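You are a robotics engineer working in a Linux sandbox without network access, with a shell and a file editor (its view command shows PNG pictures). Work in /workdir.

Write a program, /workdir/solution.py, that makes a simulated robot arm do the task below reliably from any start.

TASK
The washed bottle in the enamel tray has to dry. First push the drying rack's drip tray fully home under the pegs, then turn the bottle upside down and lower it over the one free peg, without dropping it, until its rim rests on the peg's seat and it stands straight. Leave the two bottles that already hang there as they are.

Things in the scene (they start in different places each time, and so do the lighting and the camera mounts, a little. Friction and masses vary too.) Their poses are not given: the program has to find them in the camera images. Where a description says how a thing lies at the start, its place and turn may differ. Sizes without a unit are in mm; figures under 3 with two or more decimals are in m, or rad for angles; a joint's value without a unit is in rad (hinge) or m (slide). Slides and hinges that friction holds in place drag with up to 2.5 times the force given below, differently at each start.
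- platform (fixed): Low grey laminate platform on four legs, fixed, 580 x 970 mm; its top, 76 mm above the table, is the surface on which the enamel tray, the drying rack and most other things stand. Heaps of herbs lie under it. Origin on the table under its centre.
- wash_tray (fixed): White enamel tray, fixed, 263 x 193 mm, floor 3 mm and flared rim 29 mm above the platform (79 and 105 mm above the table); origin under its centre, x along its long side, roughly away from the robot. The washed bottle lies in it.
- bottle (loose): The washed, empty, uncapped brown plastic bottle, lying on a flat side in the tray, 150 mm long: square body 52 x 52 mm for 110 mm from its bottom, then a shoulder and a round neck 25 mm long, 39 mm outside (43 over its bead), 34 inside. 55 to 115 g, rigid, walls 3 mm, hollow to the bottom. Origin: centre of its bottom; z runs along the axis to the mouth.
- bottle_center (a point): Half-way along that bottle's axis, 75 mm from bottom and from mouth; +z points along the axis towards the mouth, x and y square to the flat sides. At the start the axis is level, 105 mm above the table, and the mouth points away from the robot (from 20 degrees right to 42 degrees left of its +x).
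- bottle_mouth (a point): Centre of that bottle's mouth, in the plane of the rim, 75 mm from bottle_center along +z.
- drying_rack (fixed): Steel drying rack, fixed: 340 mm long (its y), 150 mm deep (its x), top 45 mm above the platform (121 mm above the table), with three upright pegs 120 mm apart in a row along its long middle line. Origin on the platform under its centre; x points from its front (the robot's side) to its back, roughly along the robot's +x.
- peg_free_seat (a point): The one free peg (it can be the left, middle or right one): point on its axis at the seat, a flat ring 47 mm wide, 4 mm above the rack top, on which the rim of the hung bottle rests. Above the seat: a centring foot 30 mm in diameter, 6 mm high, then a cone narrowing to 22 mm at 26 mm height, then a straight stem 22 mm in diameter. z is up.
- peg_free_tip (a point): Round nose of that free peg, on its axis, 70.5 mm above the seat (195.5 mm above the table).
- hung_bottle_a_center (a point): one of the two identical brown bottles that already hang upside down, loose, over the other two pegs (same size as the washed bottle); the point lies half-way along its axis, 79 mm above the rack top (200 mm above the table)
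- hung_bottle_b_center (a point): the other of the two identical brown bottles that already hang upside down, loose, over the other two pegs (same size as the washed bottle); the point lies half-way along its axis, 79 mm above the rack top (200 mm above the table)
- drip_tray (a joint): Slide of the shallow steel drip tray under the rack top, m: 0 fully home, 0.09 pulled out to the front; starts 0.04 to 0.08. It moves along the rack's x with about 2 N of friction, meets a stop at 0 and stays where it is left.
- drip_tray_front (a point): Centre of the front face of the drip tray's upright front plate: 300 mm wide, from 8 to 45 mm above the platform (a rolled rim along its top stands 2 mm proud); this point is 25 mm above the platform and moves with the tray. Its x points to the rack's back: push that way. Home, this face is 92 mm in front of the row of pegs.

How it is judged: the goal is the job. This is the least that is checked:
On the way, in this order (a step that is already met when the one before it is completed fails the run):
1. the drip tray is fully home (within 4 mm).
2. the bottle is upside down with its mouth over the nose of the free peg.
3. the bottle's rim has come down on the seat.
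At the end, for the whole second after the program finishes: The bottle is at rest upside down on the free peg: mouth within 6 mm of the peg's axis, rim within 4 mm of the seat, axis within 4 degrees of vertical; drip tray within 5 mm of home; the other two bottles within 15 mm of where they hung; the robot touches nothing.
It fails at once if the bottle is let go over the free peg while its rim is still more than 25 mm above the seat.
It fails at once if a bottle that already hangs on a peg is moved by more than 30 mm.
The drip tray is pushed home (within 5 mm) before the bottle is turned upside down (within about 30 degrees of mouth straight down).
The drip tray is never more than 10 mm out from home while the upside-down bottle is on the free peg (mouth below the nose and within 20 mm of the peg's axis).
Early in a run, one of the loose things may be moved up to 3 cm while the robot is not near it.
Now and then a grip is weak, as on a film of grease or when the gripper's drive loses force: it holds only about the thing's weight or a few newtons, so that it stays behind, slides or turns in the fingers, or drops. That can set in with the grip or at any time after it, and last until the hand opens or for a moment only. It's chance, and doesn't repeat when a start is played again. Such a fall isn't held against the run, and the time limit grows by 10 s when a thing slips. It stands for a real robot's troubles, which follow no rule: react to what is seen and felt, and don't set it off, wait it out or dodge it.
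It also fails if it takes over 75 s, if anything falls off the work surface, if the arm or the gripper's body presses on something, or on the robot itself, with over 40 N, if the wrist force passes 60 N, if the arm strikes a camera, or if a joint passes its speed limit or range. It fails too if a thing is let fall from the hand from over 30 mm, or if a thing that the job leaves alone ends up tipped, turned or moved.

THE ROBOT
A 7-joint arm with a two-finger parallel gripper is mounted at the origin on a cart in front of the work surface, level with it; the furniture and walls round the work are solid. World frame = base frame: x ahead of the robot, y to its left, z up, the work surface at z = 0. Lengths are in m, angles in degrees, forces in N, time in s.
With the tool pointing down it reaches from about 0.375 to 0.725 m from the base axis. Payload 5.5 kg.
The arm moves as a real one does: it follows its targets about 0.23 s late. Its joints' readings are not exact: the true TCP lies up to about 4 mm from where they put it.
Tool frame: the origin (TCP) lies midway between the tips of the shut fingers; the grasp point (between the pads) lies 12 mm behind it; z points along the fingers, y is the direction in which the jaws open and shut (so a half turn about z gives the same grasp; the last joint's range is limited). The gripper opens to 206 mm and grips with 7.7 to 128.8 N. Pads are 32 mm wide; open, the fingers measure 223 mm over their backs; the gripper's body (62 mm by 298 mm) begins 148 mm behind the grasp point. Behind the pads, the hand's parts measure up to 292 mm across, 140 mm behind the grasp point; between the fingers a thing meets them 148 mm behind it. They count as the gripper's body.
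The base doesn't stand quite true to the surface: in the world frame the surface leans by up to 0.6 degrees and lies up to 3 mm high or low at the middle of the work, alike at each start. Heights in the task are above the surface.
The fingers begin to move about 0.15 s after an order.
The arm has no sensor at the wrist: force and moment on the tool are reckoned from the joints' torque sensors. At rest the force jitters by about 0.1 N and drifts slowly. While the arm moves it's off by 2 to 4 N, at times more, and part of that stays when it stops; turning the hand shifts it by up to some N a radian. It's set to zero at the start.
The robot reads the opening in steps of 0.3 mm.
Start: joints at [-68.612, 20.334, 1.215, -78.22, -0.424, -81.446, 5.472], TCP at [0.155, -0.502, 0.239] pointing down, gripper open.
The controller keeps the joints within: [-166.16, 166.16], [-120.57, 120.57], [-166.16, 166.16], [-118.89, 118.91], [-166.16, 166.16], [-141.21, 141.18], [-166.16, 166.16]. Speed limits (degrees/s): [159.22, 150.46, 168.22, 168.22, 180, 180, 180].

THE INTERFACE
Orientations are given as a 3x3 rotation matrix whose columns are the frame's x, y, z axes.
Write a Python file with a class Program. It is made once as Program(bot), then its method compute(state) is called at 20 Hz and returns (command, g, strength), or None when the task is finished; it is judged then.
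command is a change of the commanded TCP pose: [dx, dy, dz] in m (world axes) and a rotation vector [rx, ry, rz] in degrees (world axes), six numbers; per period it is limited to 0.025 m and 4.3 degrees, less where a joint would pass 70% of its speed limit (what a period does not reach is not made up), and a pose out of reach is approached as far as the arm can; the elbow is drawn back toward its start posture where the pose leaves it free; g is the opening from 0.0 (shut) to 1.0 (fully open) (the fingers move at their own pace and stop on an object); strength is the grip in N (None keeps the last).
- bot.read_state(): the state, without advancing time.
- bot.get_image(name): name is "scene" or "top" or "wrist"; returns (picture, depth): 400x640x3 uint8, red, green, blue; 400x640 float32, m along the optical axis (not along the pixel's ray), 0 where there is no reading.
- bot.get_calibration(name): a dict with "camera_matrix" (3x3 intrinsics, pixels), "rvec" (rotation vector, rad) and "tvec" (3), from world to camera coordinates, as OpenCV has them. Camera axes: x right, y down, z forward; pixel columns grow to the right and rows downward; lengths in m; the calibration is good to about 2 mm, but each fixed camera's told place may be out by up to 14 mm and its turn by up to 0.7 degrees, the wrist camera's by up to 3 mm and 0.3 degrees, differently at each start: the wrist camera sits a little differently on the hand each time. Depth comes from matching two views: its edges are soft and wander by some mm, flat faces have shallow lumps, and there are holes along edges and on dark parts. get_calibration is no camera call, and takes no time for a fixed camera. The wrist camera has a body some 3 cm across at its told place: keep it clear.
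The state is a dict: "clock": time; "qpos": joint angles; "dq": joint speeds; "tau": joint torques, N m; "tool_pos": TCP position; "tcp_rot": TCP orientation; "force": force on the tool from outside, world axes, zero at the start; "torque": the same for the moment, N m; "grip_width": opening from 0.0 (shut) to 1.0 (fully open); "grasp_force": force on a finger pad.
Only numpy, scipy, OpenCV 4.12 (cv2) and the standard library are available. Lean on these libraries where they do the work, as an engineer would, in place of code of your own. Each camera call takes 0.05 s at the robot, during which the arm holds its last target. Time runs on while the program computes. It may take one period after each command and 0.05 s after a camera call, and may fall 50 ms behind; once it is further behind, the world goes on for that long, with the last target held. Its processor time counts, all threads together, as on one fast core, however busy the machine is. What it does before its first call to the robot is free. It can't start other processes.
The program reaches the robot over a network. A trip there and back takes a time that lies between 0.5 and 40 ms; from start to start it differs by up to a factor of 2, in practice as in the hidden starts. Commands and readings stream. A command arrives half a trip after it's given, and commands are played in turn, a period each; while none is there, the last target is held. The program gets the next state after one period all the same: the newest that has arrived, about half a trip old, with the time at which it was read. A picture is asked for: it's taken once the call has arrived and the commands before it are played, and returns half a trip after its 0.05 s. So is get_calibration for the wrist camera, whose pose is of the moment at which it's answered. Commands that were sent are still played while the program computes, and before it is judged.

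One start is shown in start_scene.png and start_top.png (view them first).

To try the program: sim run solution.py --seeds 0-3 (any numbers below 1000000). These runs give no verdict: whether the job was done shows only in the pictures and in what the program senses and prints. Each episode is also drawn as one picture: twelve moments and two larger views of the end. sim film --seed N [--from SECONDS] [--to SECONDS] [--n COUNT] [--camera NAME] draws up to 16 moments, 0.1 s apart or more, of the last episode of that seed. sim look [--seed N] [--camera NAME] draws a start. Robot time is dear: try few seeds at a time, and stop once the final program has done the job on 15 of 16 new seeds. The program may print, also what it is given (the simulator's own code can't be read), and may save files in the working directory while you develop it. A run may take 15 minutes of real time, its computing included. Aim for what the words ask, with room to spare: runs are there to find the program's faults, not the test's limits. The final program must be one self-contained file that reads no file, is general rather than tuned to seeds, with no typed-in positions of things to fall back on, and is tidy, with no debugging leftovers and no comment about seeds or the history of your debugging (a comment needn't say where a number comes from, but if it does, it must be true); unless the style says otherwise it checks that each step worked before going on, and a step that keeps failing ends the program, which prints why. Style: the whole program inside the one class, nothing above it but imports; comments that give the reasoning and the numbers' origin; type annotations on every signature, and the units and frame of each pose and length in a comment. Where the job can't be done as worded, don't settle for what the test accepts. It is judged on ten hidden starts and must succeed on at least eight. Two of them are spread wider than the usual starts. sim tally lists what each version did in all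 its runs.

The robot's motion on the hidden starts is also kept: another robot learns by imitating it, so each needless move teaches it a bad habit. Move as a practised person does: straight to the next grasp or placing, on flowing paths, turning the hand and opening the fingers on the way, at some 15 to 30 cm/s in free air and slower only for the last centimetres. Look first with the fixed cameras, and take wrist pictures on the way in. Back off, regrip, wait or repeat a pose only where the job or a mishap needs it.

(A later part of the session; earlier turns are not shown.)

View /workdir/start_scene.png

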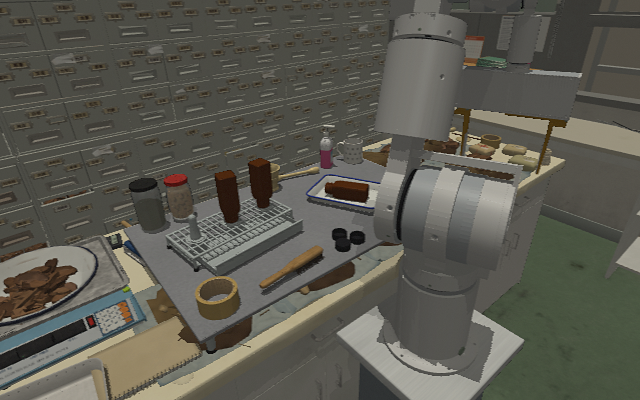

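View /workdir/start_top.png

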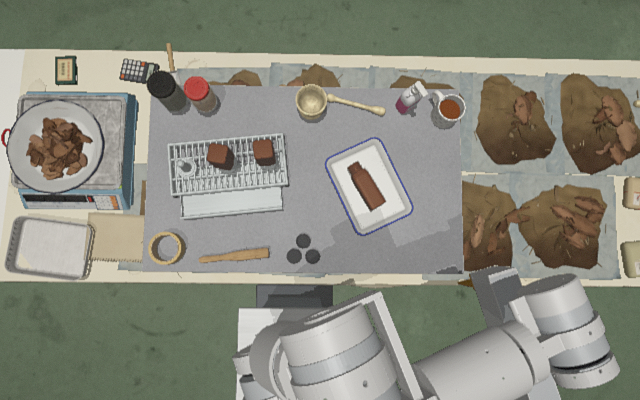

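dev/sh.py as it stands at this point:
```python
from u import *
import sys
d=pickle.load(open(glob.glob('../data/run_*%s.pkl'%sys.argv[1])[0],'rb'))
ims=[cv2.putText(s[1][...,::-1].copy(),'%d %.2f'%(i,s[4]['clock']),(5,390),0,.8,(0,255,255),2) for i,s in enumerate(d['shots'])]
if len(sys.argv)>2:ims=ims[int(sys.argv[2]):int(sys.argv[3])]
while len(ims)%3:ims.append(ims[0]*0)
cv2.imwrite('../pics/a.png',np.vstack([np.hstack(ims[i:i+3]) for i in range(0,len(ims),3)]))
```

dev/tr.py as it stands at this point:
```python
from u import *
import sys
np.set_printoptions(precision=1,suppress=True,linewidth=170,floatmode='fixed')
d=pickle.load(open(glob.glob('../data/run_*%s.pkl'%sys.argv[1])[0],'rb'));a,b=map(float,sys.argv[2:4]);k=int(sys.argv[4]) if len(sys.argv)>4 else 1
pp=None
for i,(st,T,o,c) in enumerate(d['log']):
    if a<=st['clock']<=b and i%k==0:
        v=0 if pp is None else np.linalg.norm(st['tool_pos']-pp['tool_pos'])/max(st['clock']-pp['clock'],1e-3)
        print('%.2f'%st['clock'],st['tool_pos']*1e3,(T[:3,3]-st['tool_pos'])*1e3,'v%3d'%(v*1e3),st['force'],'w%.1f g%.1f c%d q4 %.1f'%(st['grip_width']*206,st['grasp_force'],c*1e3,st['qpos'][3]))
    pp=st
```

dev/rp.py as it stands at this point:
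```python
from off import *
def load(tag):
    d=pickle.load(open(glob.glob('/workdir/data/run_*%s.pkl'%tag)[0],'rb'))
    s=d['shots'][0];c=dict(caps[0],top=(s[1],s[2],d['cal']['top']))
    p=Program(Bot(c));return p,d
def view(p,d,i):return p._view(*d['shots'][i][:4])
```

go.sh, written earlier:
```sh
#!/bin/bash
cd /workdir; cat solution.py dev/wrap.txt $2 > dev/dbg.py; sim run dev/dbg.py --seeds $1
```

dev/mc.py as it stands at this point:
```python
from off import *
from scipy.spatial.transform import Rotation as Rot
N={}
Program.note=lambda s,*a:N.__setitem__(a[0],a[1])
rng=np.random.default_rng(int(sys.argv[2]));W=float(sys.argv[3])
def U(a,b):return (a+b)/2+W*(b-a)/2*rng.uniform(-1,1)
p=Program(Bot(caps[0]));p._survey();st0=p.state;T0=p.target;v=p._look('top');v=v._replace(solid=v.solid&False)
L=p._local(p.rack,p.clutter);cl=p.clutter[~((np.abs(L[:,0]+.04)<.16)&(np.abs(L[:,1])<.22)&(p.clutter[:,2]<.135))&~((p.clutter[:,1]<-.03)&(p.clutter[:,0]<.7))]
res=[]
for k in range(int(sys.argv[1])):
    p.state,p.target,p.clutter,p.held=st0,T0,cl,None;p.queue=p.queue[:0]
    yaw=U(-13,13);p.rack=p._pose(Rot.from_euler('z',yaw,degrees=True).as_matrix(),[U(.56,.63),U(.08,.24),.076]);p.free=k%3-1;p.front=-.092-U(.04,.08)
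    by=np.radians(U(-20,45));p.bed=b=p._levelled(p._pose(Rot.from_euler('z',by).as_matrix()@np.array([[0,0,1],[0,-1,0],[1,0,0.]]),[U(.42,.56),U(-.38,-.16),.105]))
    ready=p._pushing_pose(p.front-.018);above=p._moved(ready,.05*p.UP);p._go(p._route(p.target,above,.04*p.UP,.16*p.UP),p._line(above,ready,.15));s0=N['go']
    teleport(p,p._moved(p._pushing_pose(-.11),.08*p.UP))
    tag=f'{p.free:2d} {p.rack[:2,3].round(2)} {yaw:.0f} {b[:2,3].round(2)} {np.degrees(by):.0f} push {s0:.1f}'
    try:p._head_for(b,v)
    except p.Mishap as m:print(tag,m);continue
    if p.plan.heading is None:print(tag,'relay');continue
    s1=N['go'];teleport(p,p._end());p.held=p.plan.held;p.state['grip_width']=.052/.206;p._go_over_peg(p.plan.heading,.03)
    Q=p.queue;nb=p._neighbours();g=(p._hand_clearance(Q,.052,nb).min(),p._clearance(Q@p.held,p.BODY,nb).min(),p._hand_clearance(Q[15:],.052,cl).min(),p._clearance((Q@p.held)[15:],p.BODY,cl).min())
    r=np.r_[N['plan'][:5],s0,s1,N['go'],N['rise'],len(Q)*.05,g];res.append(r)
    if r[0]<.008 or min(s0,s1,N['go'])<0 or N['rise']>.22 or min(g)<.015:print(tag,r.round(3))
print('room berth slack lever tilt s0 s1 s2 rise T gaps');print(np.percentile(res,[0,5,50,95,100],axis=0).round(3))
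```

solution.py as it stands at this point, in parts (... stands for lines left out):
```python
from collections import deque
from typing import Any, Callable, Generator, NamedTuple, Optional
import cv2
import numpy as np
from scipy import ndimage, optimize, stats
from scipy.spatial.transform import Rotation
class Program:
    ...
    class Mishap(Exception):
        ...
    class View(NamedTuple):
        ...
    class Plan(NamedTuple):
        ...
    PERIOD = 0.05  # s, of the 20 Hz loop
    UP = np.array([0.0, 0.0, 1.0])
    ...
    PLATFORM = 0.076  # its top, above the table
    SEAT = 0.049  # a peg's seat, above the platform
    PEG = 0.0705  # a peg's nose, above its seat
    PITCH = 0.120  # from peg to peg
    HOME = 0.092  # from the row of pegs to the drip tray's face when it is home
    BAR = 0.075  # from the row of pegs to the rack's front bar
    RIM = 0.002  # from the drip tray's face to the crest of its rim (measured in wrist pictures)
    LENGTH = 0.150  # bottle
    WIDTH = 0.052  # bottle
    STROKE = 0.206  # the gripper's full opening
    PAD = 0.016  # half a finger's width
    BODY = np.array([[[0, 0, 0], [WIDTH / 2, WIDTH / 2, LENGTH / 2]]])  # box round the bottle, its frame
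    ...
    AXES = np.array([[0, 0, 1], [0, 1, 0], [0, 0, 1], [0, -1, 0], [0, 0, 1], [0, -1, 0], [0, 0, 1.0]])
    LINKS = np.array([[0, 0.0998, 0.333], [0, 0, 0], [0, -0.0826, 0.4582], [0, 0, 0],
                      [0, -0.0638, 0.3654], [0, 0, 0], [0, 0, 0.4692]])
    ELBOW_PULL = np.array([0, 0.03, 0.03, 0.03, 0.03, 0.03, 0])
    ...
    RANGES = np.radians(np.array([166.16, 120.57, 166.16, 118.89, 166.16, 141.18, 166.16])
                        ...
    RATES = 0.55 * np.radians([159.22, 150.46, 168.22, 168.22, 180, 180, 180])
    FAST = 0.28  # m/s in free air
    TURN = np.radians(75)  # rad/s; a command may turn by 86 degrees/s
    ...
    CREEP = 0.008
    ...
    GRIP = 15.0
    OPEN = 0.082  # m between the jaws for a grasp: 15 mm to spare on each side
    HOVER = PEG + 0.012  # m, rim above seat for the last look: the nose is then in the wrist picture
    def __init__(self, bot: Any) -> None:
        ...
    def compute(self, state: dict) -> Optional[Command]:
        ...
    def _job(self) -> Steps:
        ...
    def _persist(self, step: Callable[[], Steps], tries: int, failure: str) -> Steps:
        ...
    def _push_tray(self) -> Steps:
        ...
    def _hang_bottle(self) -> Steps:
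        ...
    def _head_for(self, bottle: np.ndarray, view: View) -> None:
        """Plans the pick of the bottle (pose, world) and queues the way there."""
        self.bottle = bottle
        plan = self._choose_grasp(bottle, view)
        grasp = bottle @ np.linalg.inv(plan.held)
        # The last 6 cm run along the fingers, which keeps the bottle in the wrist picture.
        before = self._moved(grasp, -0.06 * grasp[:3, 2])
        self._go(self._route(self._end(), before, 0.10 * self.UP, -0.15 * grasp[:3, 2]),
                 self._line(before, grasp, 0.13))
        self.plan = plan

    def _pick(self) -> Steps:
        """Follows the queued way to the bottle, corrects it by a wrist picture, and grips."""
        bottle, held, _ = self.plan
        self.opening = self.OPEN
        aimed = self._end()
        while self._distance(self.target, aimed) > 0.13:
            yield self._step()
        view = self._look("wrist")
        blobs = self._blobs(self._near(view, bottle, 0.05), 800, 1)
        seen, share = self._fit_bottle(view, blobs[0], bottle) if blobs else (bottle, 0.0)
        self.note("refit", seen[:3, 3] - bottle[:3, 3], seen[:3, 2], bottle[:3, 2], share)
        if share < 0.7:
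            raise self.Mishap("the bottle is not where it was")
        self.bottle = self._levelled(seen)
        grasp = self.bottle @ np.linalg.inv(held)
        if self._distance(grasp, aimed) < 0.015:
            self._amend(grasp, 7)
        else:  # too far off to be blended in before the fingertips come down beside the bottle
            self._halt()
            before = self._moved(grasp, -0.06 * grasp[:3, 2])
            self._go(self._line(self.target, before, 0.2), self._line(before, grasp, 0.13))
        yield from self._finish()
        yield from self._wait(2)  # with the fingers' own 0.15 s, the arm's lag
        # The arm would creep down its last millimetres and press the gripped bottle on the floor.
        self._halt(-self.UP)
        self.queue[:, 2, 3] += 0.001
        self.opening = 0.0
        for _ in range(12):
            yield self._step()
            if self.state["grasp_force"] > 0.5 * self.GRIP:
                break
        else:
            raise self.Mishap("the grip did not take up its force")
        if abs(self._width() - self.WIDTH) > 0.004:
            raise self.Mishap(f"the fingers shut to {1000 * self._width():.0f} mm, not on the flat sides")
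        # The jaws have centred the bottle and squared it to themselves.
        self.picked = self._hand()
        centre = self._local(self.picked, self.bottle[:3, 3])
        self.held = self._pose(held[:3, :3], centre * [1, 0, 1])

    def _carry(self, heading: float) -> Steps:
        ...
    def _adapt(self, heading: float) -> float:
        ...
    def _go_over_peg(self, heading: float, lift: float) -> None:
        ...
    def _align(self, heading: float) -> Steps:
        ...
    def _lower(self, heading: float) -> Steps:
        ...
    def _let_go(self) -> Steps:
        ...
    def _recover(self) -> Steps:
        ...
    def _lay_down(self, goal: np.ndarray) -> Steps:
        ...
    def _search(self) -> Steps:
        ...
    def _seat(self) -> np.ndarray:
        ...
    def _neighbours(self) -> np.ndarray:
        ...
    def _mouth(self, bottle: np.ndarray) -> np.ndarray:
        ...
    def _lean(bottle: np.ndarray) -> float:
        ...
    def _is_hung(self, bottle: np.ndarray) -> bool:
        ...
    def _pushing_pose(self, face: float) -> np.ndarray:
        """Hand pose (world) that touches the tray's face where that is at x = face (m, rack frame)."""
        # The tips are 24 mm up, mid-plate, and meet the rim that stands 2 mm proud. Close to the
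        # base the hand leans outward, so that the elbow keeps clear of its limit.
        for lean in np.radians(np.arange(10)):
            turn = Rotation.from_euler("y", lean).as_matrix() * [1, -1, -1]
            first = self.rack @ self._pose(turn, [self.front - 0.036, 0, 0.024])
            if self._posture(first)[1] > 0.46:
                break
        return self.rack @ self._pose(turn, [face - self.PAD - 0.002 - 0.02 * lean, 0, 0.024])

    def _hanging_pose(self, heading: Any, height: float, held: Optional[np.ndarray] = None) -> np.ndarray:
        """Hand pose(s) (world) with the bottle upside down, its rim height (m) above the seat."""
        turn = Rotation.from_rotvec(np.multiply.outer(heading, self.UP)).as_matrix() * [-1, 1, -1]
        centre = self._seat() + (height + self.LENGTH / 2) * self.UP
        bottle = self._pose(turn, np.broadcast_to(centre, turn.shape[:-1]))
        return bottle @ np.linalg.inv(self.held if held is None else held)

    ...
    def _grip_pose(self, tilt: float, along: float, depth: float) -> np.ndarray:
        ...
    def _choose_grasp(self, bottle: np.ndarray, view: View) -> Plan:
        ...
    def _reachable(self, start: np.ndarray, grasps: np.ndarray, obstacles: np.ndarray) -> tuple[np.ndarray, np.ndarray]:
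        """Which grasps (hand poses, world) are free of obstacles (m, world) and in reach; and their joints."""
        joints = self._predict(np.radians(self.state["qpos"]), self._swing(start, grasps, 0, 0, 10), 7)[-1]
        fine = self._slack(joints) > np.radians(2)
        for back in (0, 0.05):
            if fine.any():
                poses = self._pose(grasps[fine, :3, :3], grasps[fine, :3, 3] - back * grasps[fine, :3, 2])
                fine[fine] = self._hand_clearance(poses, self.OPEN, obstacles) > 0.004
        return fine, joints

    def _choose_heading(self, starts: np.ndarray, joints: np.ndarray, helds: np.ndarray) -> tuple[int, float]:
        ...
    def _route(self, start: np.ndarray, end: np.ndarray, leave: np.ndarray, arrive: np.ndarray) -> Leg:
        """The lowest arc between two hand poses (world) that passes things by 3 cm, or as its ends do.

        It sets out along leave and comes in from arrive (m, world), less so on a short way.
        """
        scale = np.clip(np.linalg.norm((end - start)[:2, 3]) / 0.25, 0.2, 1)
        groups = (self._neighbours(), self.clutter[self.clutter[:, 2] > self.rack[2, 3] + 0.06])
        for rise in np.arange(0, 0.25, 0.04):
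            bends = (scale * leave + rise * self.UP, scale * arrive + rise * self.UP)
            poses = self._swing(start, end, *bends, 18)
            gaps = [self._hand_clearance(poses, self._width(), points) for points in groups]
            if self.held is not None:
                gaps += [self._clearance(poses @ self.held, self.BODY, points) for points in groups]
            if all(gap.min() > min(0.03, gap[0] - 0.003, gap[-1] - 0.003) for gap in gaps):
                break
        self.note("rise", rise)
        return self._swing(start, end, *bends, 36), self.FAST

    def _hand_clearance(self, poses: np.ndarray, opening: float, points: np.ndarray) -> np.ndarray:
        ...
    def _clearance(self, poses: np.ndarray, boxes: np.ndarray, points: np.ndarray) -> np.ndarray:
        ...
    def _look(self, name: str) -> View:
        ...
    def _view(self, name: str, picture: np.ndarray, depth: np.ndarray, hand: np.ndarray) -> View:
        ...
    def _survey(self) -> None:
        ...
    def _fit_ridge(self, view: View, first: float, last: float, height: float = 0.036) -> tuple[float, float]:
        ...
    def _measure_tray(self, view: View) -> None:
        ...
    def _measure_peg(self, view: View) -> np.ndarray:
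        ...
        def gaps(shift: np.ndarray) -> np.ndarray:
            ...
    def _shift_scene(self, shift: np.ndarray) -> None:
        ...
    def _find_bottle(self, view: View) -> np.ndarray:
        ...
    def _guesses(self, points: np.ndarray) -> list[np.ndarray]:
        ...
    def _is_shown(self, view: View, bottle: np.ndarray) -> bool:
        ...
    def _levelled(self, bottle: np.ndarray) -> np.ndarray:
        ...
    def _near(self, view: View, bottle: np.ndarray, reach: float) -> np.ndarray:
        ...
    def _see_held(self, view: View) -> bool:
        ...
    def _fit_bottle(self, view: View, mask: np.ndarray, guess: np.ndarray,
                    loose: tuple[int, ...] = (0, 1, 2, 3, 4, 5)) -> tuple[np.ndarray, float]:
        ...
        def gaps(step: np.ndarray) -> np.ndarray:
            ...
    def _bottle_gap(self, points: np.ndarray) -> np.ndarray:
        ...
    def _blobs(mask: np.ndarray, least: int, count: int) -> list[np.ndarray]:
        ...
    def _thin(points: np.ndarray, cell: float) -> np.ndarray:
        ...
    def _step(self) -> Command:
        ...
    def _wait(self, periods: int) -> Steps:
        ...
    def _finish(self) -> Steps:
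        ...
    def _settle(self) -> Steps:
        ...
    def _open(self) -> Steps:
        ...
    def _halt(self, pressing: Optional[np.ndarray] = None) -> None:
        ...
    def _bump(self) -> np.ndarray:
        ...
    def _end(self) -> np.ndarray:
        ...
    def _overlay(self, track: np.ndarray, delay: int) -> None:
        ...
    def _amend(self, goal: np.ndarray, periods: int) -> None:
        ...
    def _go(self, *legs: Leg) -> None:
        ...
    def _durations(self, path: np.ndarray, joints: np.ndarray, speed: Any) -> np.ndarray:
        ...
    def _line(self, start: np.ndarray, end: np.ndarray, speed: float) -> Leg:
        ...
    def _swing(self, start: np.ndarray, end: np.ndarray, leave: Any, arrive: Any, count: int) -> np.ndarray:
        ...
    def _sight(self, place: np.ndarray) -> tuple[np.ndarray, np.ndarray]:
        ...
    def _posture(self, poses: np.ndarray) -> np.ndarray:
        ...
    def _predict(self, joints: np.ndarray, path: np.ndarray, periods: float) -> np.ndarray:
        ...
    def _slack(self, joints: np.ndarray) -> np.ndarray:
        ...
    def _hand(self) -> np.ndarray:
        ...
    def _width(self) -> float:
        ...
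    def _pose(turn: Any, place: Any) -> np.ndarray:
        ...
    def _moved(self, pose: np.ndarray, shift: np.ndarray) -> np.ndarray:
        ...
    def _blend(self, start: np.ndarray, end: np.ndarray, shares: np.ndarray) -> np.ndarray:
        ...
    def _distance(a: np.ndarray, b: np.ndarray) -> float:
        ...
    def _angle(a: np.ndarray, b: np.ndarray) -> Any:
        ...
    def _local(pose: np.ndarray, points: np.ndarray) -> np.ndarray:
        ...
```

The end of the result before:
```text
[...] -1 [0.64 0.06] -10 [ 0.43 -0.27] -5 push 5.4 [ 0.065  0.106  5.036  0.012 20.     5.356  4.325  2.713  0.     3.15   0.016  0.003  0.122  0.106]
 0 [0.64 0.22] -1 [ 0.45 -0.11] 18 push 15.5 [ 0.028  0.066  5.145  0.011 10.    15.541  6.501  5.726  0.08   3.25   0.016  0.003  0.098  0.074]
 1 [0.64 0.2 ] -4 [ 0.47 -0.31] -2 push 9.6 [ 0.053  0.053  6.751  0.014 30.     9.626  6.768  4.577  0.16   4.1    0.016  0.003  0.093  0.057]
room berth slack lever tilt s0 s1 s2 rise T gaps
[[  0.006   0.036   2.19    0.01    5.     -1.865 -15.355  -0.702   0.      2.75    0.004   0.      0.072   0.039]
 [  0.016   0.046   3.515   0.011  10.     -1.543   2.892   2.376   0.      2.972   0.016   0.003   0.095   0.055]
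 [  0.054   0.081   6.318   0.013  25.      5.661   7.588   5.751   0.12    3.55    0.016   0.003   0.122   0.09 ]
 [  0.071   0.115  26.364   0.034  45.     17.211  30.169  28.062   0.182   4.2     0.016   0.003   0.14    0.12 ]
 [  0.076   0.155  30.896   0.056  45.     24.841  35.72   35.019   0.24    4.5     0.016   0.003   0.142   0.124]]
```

```bash
cd /workdir; python3 - <<'E'
s=open('/workdir/solution.py').read()
def rep(a,b):
    global s
    assert s.count(a)==1,(s.count(a),a)
    s=s.replace(a,b)
a=s.index("        for lean in np.radians(np.arange(10)):");b=s.index("    def _hanging_pose(")
s=s[:a]+'''        for lean in np.radians(np.arange(15)):
            turn = Rotation.from_euler("y", lean).as_matrix() * [1, -1, -1]
            pose = self.rack @ self._pose(turn, [face - self.PAD - 0.002 - 0.02 * lean, 0, 0.024])
            if self._posture(pose)[1] > 0.478:
                break
        return pose

'''+s[b:]
rep("base the hand leans outward, so that the elbow keeps clear of its limit.","base the hand leans outward until the wrist is 478 mm from the shoulder: at about 450 mm\n        # the elbow would be at its limit.")
rep('''        joints = self._predict(np.radians(self.state["qpos"]), self._swing(start, grasps, 0, 0, 10), 7)[-1]
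        fine = self._slack(joints) > np.radians(2)
        for back in (0, 0.05):
            if fine.any():
                poses = self._pose(grasps[fine, :3, :3], grasps[fine, :3, 3] - back * grasps[fine, :3, 2])
                fine[fine] = self._hand_clearance(poses, self.OPEN, obstacles) > 0.004
        return fine, joints''','''        befores = self._backed(grasps)
        path = np.concatenate([self._swing(start, befores, 0.10 * self.UP, -0.15 * grasps[:, :3, 2], 9), grasps[None]])
        joints = self._predict(np.radians(self.state["qpos"]), path, 7)
        # 3 degrees are kept in hand for the correction by the wrist camera.
        fine = self._slack(joints[-4:]).min(0) > np.radians(3)
        for poses in (grasps, befores):
            if fine.any():
                fine[fine] = self._hand_clearance(poses[fine], self.OPEN, obstacles) > 0.004
        return fine, joints[-1]

    def _backed(self, grasps: np.ndarray) -> np.ndarray:
        """Hand pose(s) (world) 6 cm before a grasp. From there it runs along the fingers, the bottle in sight."""
        return self._pose(grasps[..., :3, :3], grasps[..., :3, 3] - 0.06 * grasps[..., :3, 2])''')
rep('''        # The last 6 cm run along the fingers, which keeps the bottle in the wrist picture.
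        before = self._moved(grasp, -0.06 * grasp[:3, 2])''','''        before = self._backed(grasp)''')
rep('''            before = self._moved(grasp, -0.06 * grasp[:3, 2])''','''            before = self._backed(grasp)''')
rep("np.arange(0, 0.25, 0.04)","np.arange(0, 0.33, 0.04)")
open('/workdir/solution.py','w').write(s)
E
cd dev; sed -i 's/or min(g)<.015/or min(g[2:])<.015/; s/N\[.rise.\]>.22/N["rise"]>.26/' mc.py; export OMP_NUM_THREADS=1 OPENBLAS_NUM_THREADS=1; python3 mc.py 150 0 1 & python3 mc.py 200 1 1.5 > /tmp/w.txt; wait; cat /tmp/w.txt
cat > inj.txt <<'E'

_Dbg = Program
class Program(_Dbg):
    t0=None; left=None
    def compute(s, st):
        c=super().compute(st)
        if c is None: return c
        if s.t0 is None and s.held is not None: s.t0=st['clock']
        if s.left is None and s.t0 is not None and s.held is not None:
            h=(s._mouth(s._hand()@s.held)-s._seat()); t=st['clock']-s.t0
            if COND: s.left=TICKS; print('INJECT',st['clock'])
        if s.left: s.left-=1; return c[0], GAP/s.STROKE, c[2]
        return c
E
mk(){ sed "s/COND/$2/; s/TICKS/$3/; s/GAP/$4/" inj.txt > inj_$1.txt; }
mk stay "t>=0" 14 0.0545; mk mom "t>1.6" 2 0.0527; mk drop "t>1.15" 8 0.058; mk hover "np.hypot(*h[:2])<.006 and h[2]<.075" 2 0.0527
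```

```bash
cd /workdir; f(){ grep -v -e bounds -e ' rise ' -e ' go ' -e ' tray -' -e depth -e front; }; dev/go.sh 10 dev/inj_stay.txt | f; dev/go.sh 11 dev/inj_mom.txt | f;  dev/go.sh 12 dev/inj_drop.txt | f;  dev/go.sh 13 dev/inj_hover.txt | f
```

```text
 0 [0.62 0.11] -6 [ 0.52 -0.16] 42 push 6.0 [ 0.019  0.065  6.113  0.016 45.     5.992 14.996 -0.95   0.2    4.8    0.016  0.003  0.138  0.076]
 0 [0.56 0.19] 9 [ 0.45 -0.18] 12 push 1.6 [ 0.011  0.041  1.64   0.011 10.     1.582  9.758 -0.505  0.12   3.4    0.016  0.003  0.123  0.122]
 0 [0.6  0.15] 5 [ 0.44 -0.32] -19 push 2.6 [ 0.008  0.055  5.511  0.011 10.     2.578 16.576  3.786  0.12   3.65   0.016  0.003  0.132  0.082]
room berth slack lever tilt s0 s1 s2 rise T gaps
[[ 0.008  0.038  1.64   0.011 10.     0.418  2.713 -0.95   0.     2.9    0.016  0.003  0.092  0.055]
 [ 0.014  0.043  3.443  0.011 10.     1.173  3.225  1.241  0.     3.     0.016  0.003  0.115  0.055]
 [ 0.055  0.086  6.49   0.013 25.     5.    11.641  5.405  0.12   3.55   0.016  0.003  0.123  0.093]
 [ 0.07   0.114 24.497  0.034 45.    11.617 26.253 23.408  0.16   4.077  0.016  0.003  0.139  0.118]
 [ 0.074  0.151 28.501  0.056 45.    15.421 29.807 31.478  0.2    4.8    0.016  0.003  0.14   0.124]]
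 0 [0.6  0.05] -4 [ 0.45 -0.17] 16 push 2.2 [ 0.006  0.08   3.696  0.011 10.     2.189 10.201 -0.072  0.2    3.55   0.016  0.003  0.138  0.098]
 0 [0.59 0.07] -5 [ 0.47 -0.17] 19 push 3.9 [ 0.005  0.078  7.091  0.011 15.     3.887  9.121  2.212  0.2    3.5    0.016  0.003  0.138  0.093]
 0 [0.63 0.11] 9 [ 0.57 -0.14] 42 push 5.4 [ 0.032  0.071  7.05   0.016 45.     5.372 16.268  9.159  0.32   4.6    0.016  0.003  0.141  0.073]
 0 [0.64 0.09] -5 [ 0.58 -0.15] 40 push 7.9 [ 0.02   0.058  6.654  0.016 45.     7.88  16.14   4.893  0.32   3.9    0.016  0.003  0.137  0.071]
 0 [0.56 0.12] 9 [ 0.59 -0.42] 58 push 2.4 [ 0.007  0.117  2.085  0.032 20.     2.438  3.848  4.861  0.16   4.25   0.016  0.003  0.119  0.092]
 1 [0.58 0.07] 3 [ 0.57 -0.11] 42 push 2.5 [ 0.061  0.101 21.62   0.013 25.     2.518 18.378 11.763  0.32   3.9    0.004  0.     0.14   0.105]
 0 [0.61 0.04] 7 [ 0.54 -0.2 ] 35 push 3.5 [ 0.028  0.111  8.35   0.016 45.     3.542 15.333 11.245  0.32   4.55   0.016  0.003  0.141  0.094]
 1 [0.57 0.05] -4 [ 0.46 -0.15] 37 push 2.5 [ 0.058  0.093 10.918  0.013 25.     2.478  8.875  7.38   0.32   4.05   0.016  0.002  0.139  0.092]
room berth slack lever tilt s0 s1 s2 rise T gaps
[[ 0.005  0.036  2.085  0.01   0.     0.549  2.764 -0.072  0.     2.75   0.004  0.     0.072  0.039]
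 [ 0.018  0.044  3.683  0.011 10.     1.387  3.004  1.301  0.     3.     0.016  0.003  0.095  0.055]
 [ 0.054  0.082  7.071  0.013 25.     5.721  8.718  5.784  0.12   3.55   0.016  0.003  0.122  0.09 ]
 [ 0.071  0.115 27.347  0.032 45.    16.969 30.2   27.624  0.162  4.3    0.016  0.003  0.139  0.12 ]
 [ 0.076  0.155 33.34   0.056 45.    24.841 35.72  35.019  0.32   4.7    0.016  0.003  0.141  0.124]]
```

```text
seed 10: ran (23.52 s, 0.12 s of it while the program computed)
  peaks (forces smoothed over 0.04 s; joint_speed as a share of its limit): {'wrist_N': 19.07, 'joint_speed': 0.27}
  printed:
    /workdir/data/run_22153439786.pkl
    0.09 find [ 0.4637 -0.4134  0.1026] [ 0.8594 -0.5061 -0.0735] [0.1333 0.0829 0.9876] [0.7769 0.8619] True
    5.65 find [ 0.4687 -0.4156  0.0977] [ 0.862  -0.5041 -0.0533] [0.116  0.0939 0.9888] [0.756 0.874] True
    5.65 plan [  0.0213   0.068    4.2228   0.0136  30.     -42.6005   0.    ]
    6.53 peg 347 [-0.0011  0.0009  0.0053] 0.9914
    8.52 refit [ 0.0025 -0.0014 -0.0064] [ 0.8727 -0.4882  0.0016] [ 0.8632 -0.5048  0.    ] 0.9428
    INJECT 9.9667
    10.60 held [-0.0097 -0.0013  0.0161] 0.2713 0.9315 0.0701
    At 10.6 s: the grip gave way as the bottle was lifted.
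    At 11.2 s: the bottle has slid out of the fingers.
    12.48 find [ 0.4704 -0.4126  0.0972] [ 0.8607 -0.5092 -0.0025] [-0.0265 -0.0497  0.9984] [0.7404 0.9477 0.6035 0.7127] False
    12.56 find [ 0.462  -0.4115  0.1014] [ 0.8727 -0.4859  0.0481] [0.0041 0.1057 0.9944] [0.7979 0.8848 0.6657 0.8459] True
    12.56 plan [  0.0222   0.0676   7.3666   0.0112  15.     -45.4877   0.    ]
    12.70 refit [ 0.0083 -0.0014 -0.0045] [ 0.8621 -0.5067  0.0062] [ 0.8737 -0.4865  0.    ] 0.9403
    15.03 held [ 0.0001 -0.0026 -0.0007] 0.1187 0.9325 14.9704
    16.20 held [ 0.0001 -0.0001 -0.    ] 0.0289 0.9318 14.9564
    17.38 held [0.     0.     0.0001] 0.0891 0.9253 14.955
    18.45 held [-0.0002 -0.     -0.0001] 0.0353 0.9265 14.9703
    18.50 peg 386 [ 0.0011 -0.0062  0.0001] 0.9742
    18.50 align [0.0002 0.0062 0.0891] [ 0.0034  0.0022 -1.    ]
    20.65 rim [ 0.0003 -0.0004  0.0012]
    22.18 end [ 0.0003 -0.001   0.0009] [ 0.0102  0.009  -0.9999] 0.9461
    Done: the drip tray is home and the bottle stands on the free peg.
seed 10 drawn, picture: /workdir/pics/film_23_10.png
1 run
seed 11: ran (19.59 s, 0.23 s of it while the program computed)
  peaks (forces smoothed over 0.04 s; joint_speed as a share of its limit): {'wrist_N': 20.06, 'joint_speed': 0.43}
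  printed:
    /workdir/data/run_22210294393.pkl
    0.07 find [ 0.4618 -0.2872  0.1034] [ 0.9951  0.0866 -0.0476] [0.0414 0.0718 0.9966] [0.7736 0.8671] True
    6.30 find [ 0.4732 -0.2896  0.1015] [ 0.9958  0.0918 -0.0014] [-0.0048  0.0681  0.9977] [0.7579 0.8825] True
    6.30 plan [  0.0308   0.0682   5.277    0.0146  35.     -40.2551   0.    ]
    7.26 peg 377 [0.002  0.0061 0.0019] 0.9868
    9.18 refit [ 0.0008 -0.0018 -0.0036] [0.9973 0.0727 0.006 ] [0.9958 0.0918 0.    ] 0.8587
    11.29 held [0.0021 0.0001 0.0013] 0.4319 0.94 14.9314
    INJECT 12.2917
    12.46 held [0.0003 0.0003 0.0001] 0.3726 0.9401 14.9195
    13.63 held [-0.0027  0.0001  0.0052] 4.9195 0.9367 14.8407
    14.50 held [ 0.0004 -0.0004  0.0003] 0.1589 0.9331 14.8488
    14.55 peg 344 [0.0057 0.0004 0.0019] 0.942
    14.55 align [-0.0035 -0.0033  0.0881] [ 0.0121 -0.0023 -0.9999]
    16.65 rim [ 0.0001 -0.0007  0.0008]
    18.22 end [ 0.     -0.001  -0.0008] [ 0.0093  0.0104 -0.9999] 0.9579
    Done: the drip tray is home and the bottle stands on the free peg.
seed 11 drawn, picture: /workdir/pics/film_24_11.png
1 run
seed 12: ran (23.14 s, 0.28 s of it while the program computed)
  peaks (forces smoothed over 0.04 s; joint_speed as a share of its limit): {'wrist_N': 16.76, 'joint_speed': 0.34}
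  printed:
    /workdir/data/run_22263136837.pkl
    0.08 find [ 0.4356 -0.2096  0.1015] [0.993  0.1177 0.0046] [-0.0149  0.0868  0.9961] [0.7708 0.9041] True
    5.79 find [ 0.4358 -0.2096  0.1023] [ 0.993   0.1168 -0.0154] [0.0047 0.0911 0.9958] [0.7497 0.883 ] True
    5.79 plan [ 0.0699  0.0559  5.2156  0.0119 20.     67.8956 -1.    ]
    6.66 peg 372 [ 0.0005 -0.0012  0.0008] 0.9839
    8.13 refit [ 0.     -0.0078 -0.0005] [0.993  0.1184 0.0029] [0.9932 0.1168 0.    ] 0.9397
    10.20 held [ 0.0019 -0.0012 -0.0005] 0.2365 0.9202 14.9521
    INJECT 10.75
    At 11.4 s: the bottle is no longer seen between the fingers.
    At 11.5 s: the bottle has slid out of the fingers.
    12.04 find [ 0.4561 -0.0915  0.1025] [0.999  0.0443 0.0052] [-0.0043 -0.0205  0.9998] [0.6215 0.919 ] True
    12.04 plan [ 0.0678  0.058   9.4831  0.0115  5.     67.7689 -1.    ]
    13.25 refit [-0.0004 -0.0003 -0.0005] [0.9987 0.0504 0.0001] [0.999  0.0443 0.    ] 0.9398
    15.47 held [ 0.0013 -0.0015 -0.0007] 0.0965 0.9434 14.9344
    16.63 held [ 0.      0.0001 -0.0001] 0.1189 0.9332 14.9237
    18.06 held [ 0.0002  0.0004 -0.    ] 0.2213 0.9384 14.9398
    18.11 peg 394 [-0.0009 -0.0026  0.0001] 0.9342
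    18.11 align [0.0024 0.0012 0.0874] [ 0.0039 -0.0064 -1.    ]
    20.26 rim [ 0.0002 -0.0004  0.001 ]
    21.73 end [0.0007 0.0009 0.0005] [ 0.0064  0.0162 -0.9998] 0.9402
    Done: the drip tray is home and the bottle stands on the free peg.
seed 12 drawn, picture: /workdir/pics/film_25_12.png
1 run
seed 13: ran (18.58 s, 0.15 s of it while the program computed)
  peaks (forces smoothed over 0.04 s; joint_speed as a share of its limit): {'wrist_N': 26.42, 'joint_speed': 0.35}
  printed:
    /workdir/data/run_22316007508.pkl
    0.09 find [ 0.52   -0.4005  0.1021] [ 0.9802 -0.1945 -0.0383] [0.0531 0.0714 0.996 ] [0.795  0.8361] True
    5.63 find [ 0.5081 -0.4008  0.1006] [ 0.9797 -0.1748 -0.0981] [0.1129 0.0765 0.9907] [0.7753 0.7974] True
    5.63 plan [ 0.0653  0.0666 21.4558  0.0127 25.     62.3931 -1.    ]
    6.58 peg 343 [-0.0009 -0.0084  0.003 ] 0.9826
    8.40 refit [ 0.0021  0.0068 -0.0028] [ 0.9823 -0.187   0.0036] [ 0.9797 -0.1748 -0.0981] 0.9229
    10.47 held [ 0.0003  0.0015 -0.0006] 0.2606 0.9249 14.9739
    11.66 held [0.0002 0.     0.0001] 0.0834 0.9235 14.9619
    13.14 held [ 0.0002  0.0001 -0.    ] 0.1764 0.9339 14.9743
    13.19 peg 392 [-0.0018  0.0026 -0.0002] 0.9466
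    13.19 align [ 0.0016 -0.0023  0.0877] [ 0.0047 -0.002  -1.    ]
    INJECT 13.7917
    14.19 rim [-0.0002  0.0004  0.0458]
    14.57 held [ 0.0316 -0.      0.0157] 2.3452 0.8904 15.0008
    14.62 align [-0.0021 -0.0007  0.0045] [-0.0234 -0.0308 -0.9993]
    15.72 rim [0.0008 0.0007 0.0029]
    17.25 end [0.0004 0.0018 0.0008] [ 0.0036  0.0078 -1.    ] 0.9507
    Done: the drip tray is home and the bottle stands on the free peg.
seed 13 drawn, picture: /workdir/pics/film_26_13.png
1 run
```

View /workdir/pics/film_25_12.png

```bash
cd /workdir/dev; python3 sh.py 9786 5 11; python3 tr.py 7508 13.6 16 1; cat > o6.py <<'E'
from rp import *
Program.note=lambda s,*a:print('   ',*a) if a[0] in('find',) else 0
o=[]
for tag in('7508','9786'):
    p,d=load(tag);p._survey();v=view(p,d,2);o.append(np.hstack([d['shots'][2][1][150:290,380:520,::-1],hm(v.points[150:290,380:520,2],.07,.14,np.isfinite(v.depth[150:290,380:520]))]))
cv2.imwrite('../pics/b.png',cv2.resize(np.hstack(o),None,fx=3,fy=3,interpolation=0))
E
python3 o6.py 2>/dev/null
```

View /workdir/pics/a.png

View /workdir/pics/b.png

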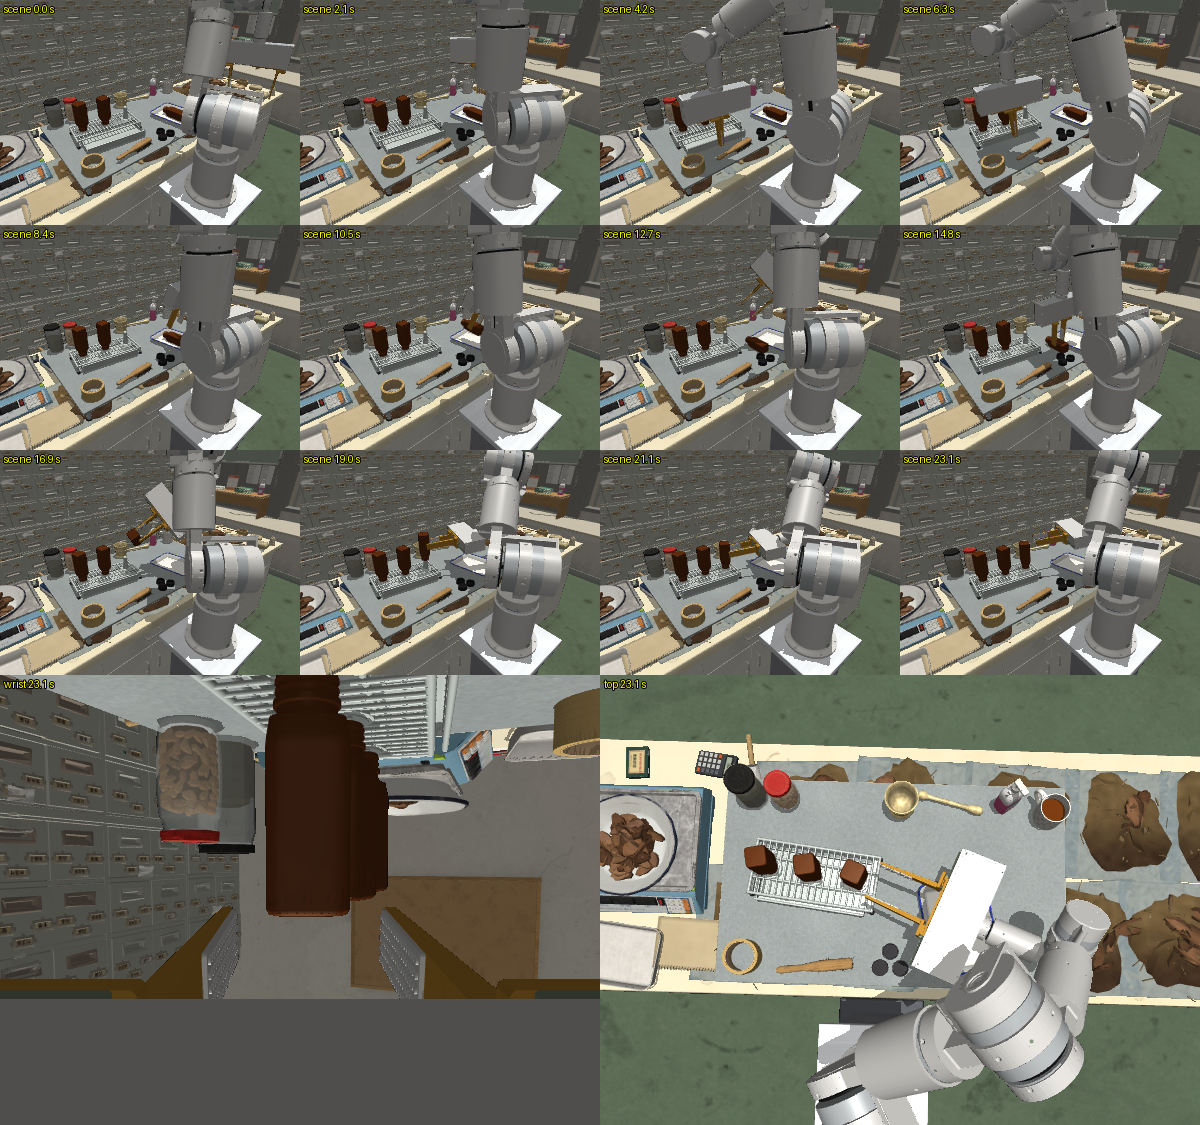

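```text
13.64 [598.6   1.3 284.3] [ -0.6   0.7 -15.4] v 28 [ 0.3 -1.3 -0.2] w52.1 g15.0 c0 q4 -87.6
13.69 [598.4   1.5 283.0] [ -0.4   0.5 -17.8] v 27 [ 0.3 -1.1  0.1] w52.1 g15.0 c0 q4 -87.8
13.74 [598.4   1.5 281.5] [ -0.4   0.5 -20.0] v 30 [-0.0 -0.8  0.2] w52.1 g15.0 c0 q4 -88.0
13.79 [598.5   1.4 279.4] [ -0.5   0.6 -21.7] v 41 [ 0.5 -0.4 -0.1] w52.1 g15.0 c0 q4 -88.2
13.84 [598.6   1.3 276.6] [ -0.5   0.6 -22.6] v 56 [ 0.5 -1.2  0.1] w52.1 g15.0 c0 q4 -88.3
13.89 [598.6   1.3 273.1] [ -0.5   0.7 -22.9] v 69 [ 0.2 -1.0 -0.6] w52.1 g15.0 c0 q4 -88.5
13.94 [598.5   1.3 269.2] [ -0.4   0.7 -22.8] v 77 [-0.6 -1.8 -1.0] w52.1 g15.0 c0 q4 -88.7
13.99 [598.3   1.4 265.2] [ -0.3   0.6 -22.5] v 80 [-0.2 -0.8 -0.3] w52.3 g0.0 c0 q4 -89.0
14.04 [598.2   1.5 261.3] [ -0.2   0.4 -22.3] v 78 [ 0.4 -1.1  0.2] w52.6 g0.0 c0 q4 -89.2
14.09 [598.1   1.6 257.3] [ -0.1   0.4 -22.1] v 80 [-1.3  1.1  0.2] w52.1 g14.7 c0 q4 -89.4
14.14 [598.1   1.5 253.4] [ -0.1   0.4 -21.9] v 77 [ 1.2 -1.4 -1.3] w52.1 g15.0 c0 q4 -89.6
14.19 [597.8   2.3 251.0] [ 0.2 -0.3  0.0] v 50 [-0.5 -6.9 27.2] w52.1 g15.0 c0 q4 -89.7
14.24 [598.1   2.5 248.4] [-0.1 -0.5  2.5] v 51 [-2.5 -6.6 26.3] w52.1 g15.0 c0 q4 -89.8
14.29 [598.5   2.6 245.6] [-0.4 -0.6  5.4] v 56 [-3.4 -6.5 24.7] w52.1 g15.0 c0 q4 -90.0
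14.34 [598.5   2.9 244.0] [-0.5 -0.9  6.9] v 32 [-1.8 -7.6 23.3] w52.1 g15.0 c0 q4 -90.1
14.39 [598.4   3.0 244.1] [-0.4 -1.0  6.9] v  2 [ 2.6 -1.7  9.0] w52.1 g15.0 c0 q4 -90.1
14.44 [598.0   2.9 244.1] [ 0.0 -0.9  6.9] v  8 [ 1.9 -0.2  2.4] w52.1 g15.0 c0 q4 -90.1
14.49 [597.5   2.7 244.3] [ 0.6 -0.7  6.7] v 12 [ 2.5 -0.7 -3.8] w52.1 g15.0 c58 q4 -90.1
14.62 [597.5   2.3 247.2] [ 0.4 -0.5  3.7] v 21 [ 2.6 -0.3 -4.2] w52.1 g15.0 c5 q4 -90.1
14.68 [597.6   2.2 248.3] [ 0.0 -1.0  2.6] v 21 [ 2.7 -0.7 -4.4] w52.1 g15.0 c0 q4 -90.1
14.72 [597.6   2.1 249.1] [-0.4 -1.6  1.4] v 17 [ 1.7 -1.5 -3.7] w52.1 g15.0 c0 q4 -90.1
14.78 [597.7   2.0 249.8] [-0.7 -2.0  0.1] v 13 [ 1.4 -1.5 -3.3] w52.1 g15.0 c0 q4 -90.1
14.82 [597.9   1.7 250.2] [-1.0 -1.9 -1.2] v 10 [ 0.6 -1.0 -3.4] w52.1 g15.0 c1 q4 -90.1
14.88 [598.1   0.8 250.7] [-1.2 -1.1 -2.7] v 19 [ 1.2  1.2 -1.9] w52.1 g15.0 c0 q4 -90.1
14.93 [598.2  -0.4 250.8] [-1.3  0.1 -3.9] v 24 [ 0.0  1.9 -1.7] w52.1 g15.0 c0 q4 -90.1
14.97 [597.9  -1.3 250.7] [-1.1  1.0 -4.8] v 18 [-1.1  1.1 -1.5] w52.1 g15.0 c1 q4 -90.1
15.03 [597.9  -1.9 250.5] [-1.1  1.6 -5.4] v 12 [-0.9  1.0 -1.0] w52.1 g15.0 c0 q4 -90.1
15.07 [598.0  -2.4 249.6] [-1.1  2.1 -5.2] v 20 [-0.6  0.7 -1.0] w52.1 g15.0 c0 q4 -90.2
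15.12 [597.7  -2.7 248.1] [-0.8  2.4 -4.3] v 29 [ 0.6 -1.0 -2.0] w52.1 g15.0 c0 q4 -90.3
15.18 [597.2  -2.6 246.9] [-0.3  2.4 -3.4] v 27 [ 0.0 -0.7 -1.9] w52.1 g15.0 c0 q4 -90.4
15.22 [596.7  -2.2 246.0] [ 0.2  1.9 -3.0] v 21 [ 0.7  0.2 -2.0] w52.1 g15.0 c0 q4 -90.5
15.28 [596.4  -1.6 245.6] [ 0.5  1.3 -2.9] v 16 [ 1.0  0.1 -2.0] w52.1 g15.0 c1 q4 -90.5
15.32 [596.1  -0.9 245.5] [ 0.8  0.6 -3.2] v 14 [ 0.9 -0.5 -2.0] w52.1 g15.0 c1 q4 -90.6
15.38 [596.0  -0.2 245.5] [ 0.9 -0.1 -3.7] v 13 [ 0.9 -0.7 -1.6] w52.1 g15.0 c0 q4 -90.6
15.43 [595.9   0.2 245.6] [ 0.9 -0.5 -4.1] v  8 [ 1.0 -3.1 -1.3] w52.1 g15.0 c0 q4 -90.7
15.47 [596.3   0.2 245.4] [ 0.6 -0.5 -4.3] v  7 [ 0.9 -2.4 -0.9] w52.1 g15.0 c0 q4 -90.7
15.53 [596.6   0.1 245.0] [ 0.2 -0.4 -4.4] v 10 [ 0.4 -1.0 -1.6] w52.1 g15.0 c0 q4 -90.7
15.57 [596.9   0.1 244.6] [-0.0 -0.4 -4.4] v  9 [-0.4 -1.9 -1.6] w52.1 g15.0 c0 q4 -90.8
15.62 [597.2   0.1 244.2] [-0.3 -0.4 -4.3] v 10 [-0.9 -2.9 -1.5] w52.1 g15.0 c0 q4 -90.8
15.68 [597.5   0.0 243.7] [-0.6 -0.3 -4.3] v 10 [-1.1 -2.9 -1.3] w52.1 g15.0 c0 q4 -90.9
15.72 [597.5   0.1 243.6] [-0.7 -0.4  0.0] v  3 [-0.8 -2.5  4.9] w52.1 g15.0 c0 q4 -90.9
15.78 [597.6   0.3 243.6] [-0.8 -0.6  0.0] v  3 [-2.2 -2.7  7.5] w52.1 g15.0 c0 q4 -90.9
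15.82 [597.7   0.4 243.6] [-0.9 -0.7  0.0] v  3 [-2.8 -3.7  8.4] w52.1 g15.0 c0 q4 -91.0
15.88 [597.8   0.5 243.6] [-0.9 -0.7  0.0] v  0 [-2.7 -3.4  7.2] w52.1 g15.0 c0 q4 -91.0
15.93 [597.7   0.4 243.4] [-0.9 -0.6  0.2] v  3 [ 0.2  0.1 -0.9] w54.0 g0.0 c0 q4 -91.0
15.97 [597.7   0.1 243.0] [-0.8 -0.4  0.6] v  9 [ 0.3 -0.6 -1.0] w62.4 g0.0 c0 q4 -91.0
    find [ 0.52   -0.4005  0.1021] [ 0.9802 -0.1945 -0.0383] [0.0531 0.0714 0.996 ] [0.795  0.8361] True
    find [ 0.4637 -0.4134  0.1026] [ 0.8594 -0.5061 -0.0735] [0.1333 0.0829 0.9876] [0.7769 0.8619] True
```

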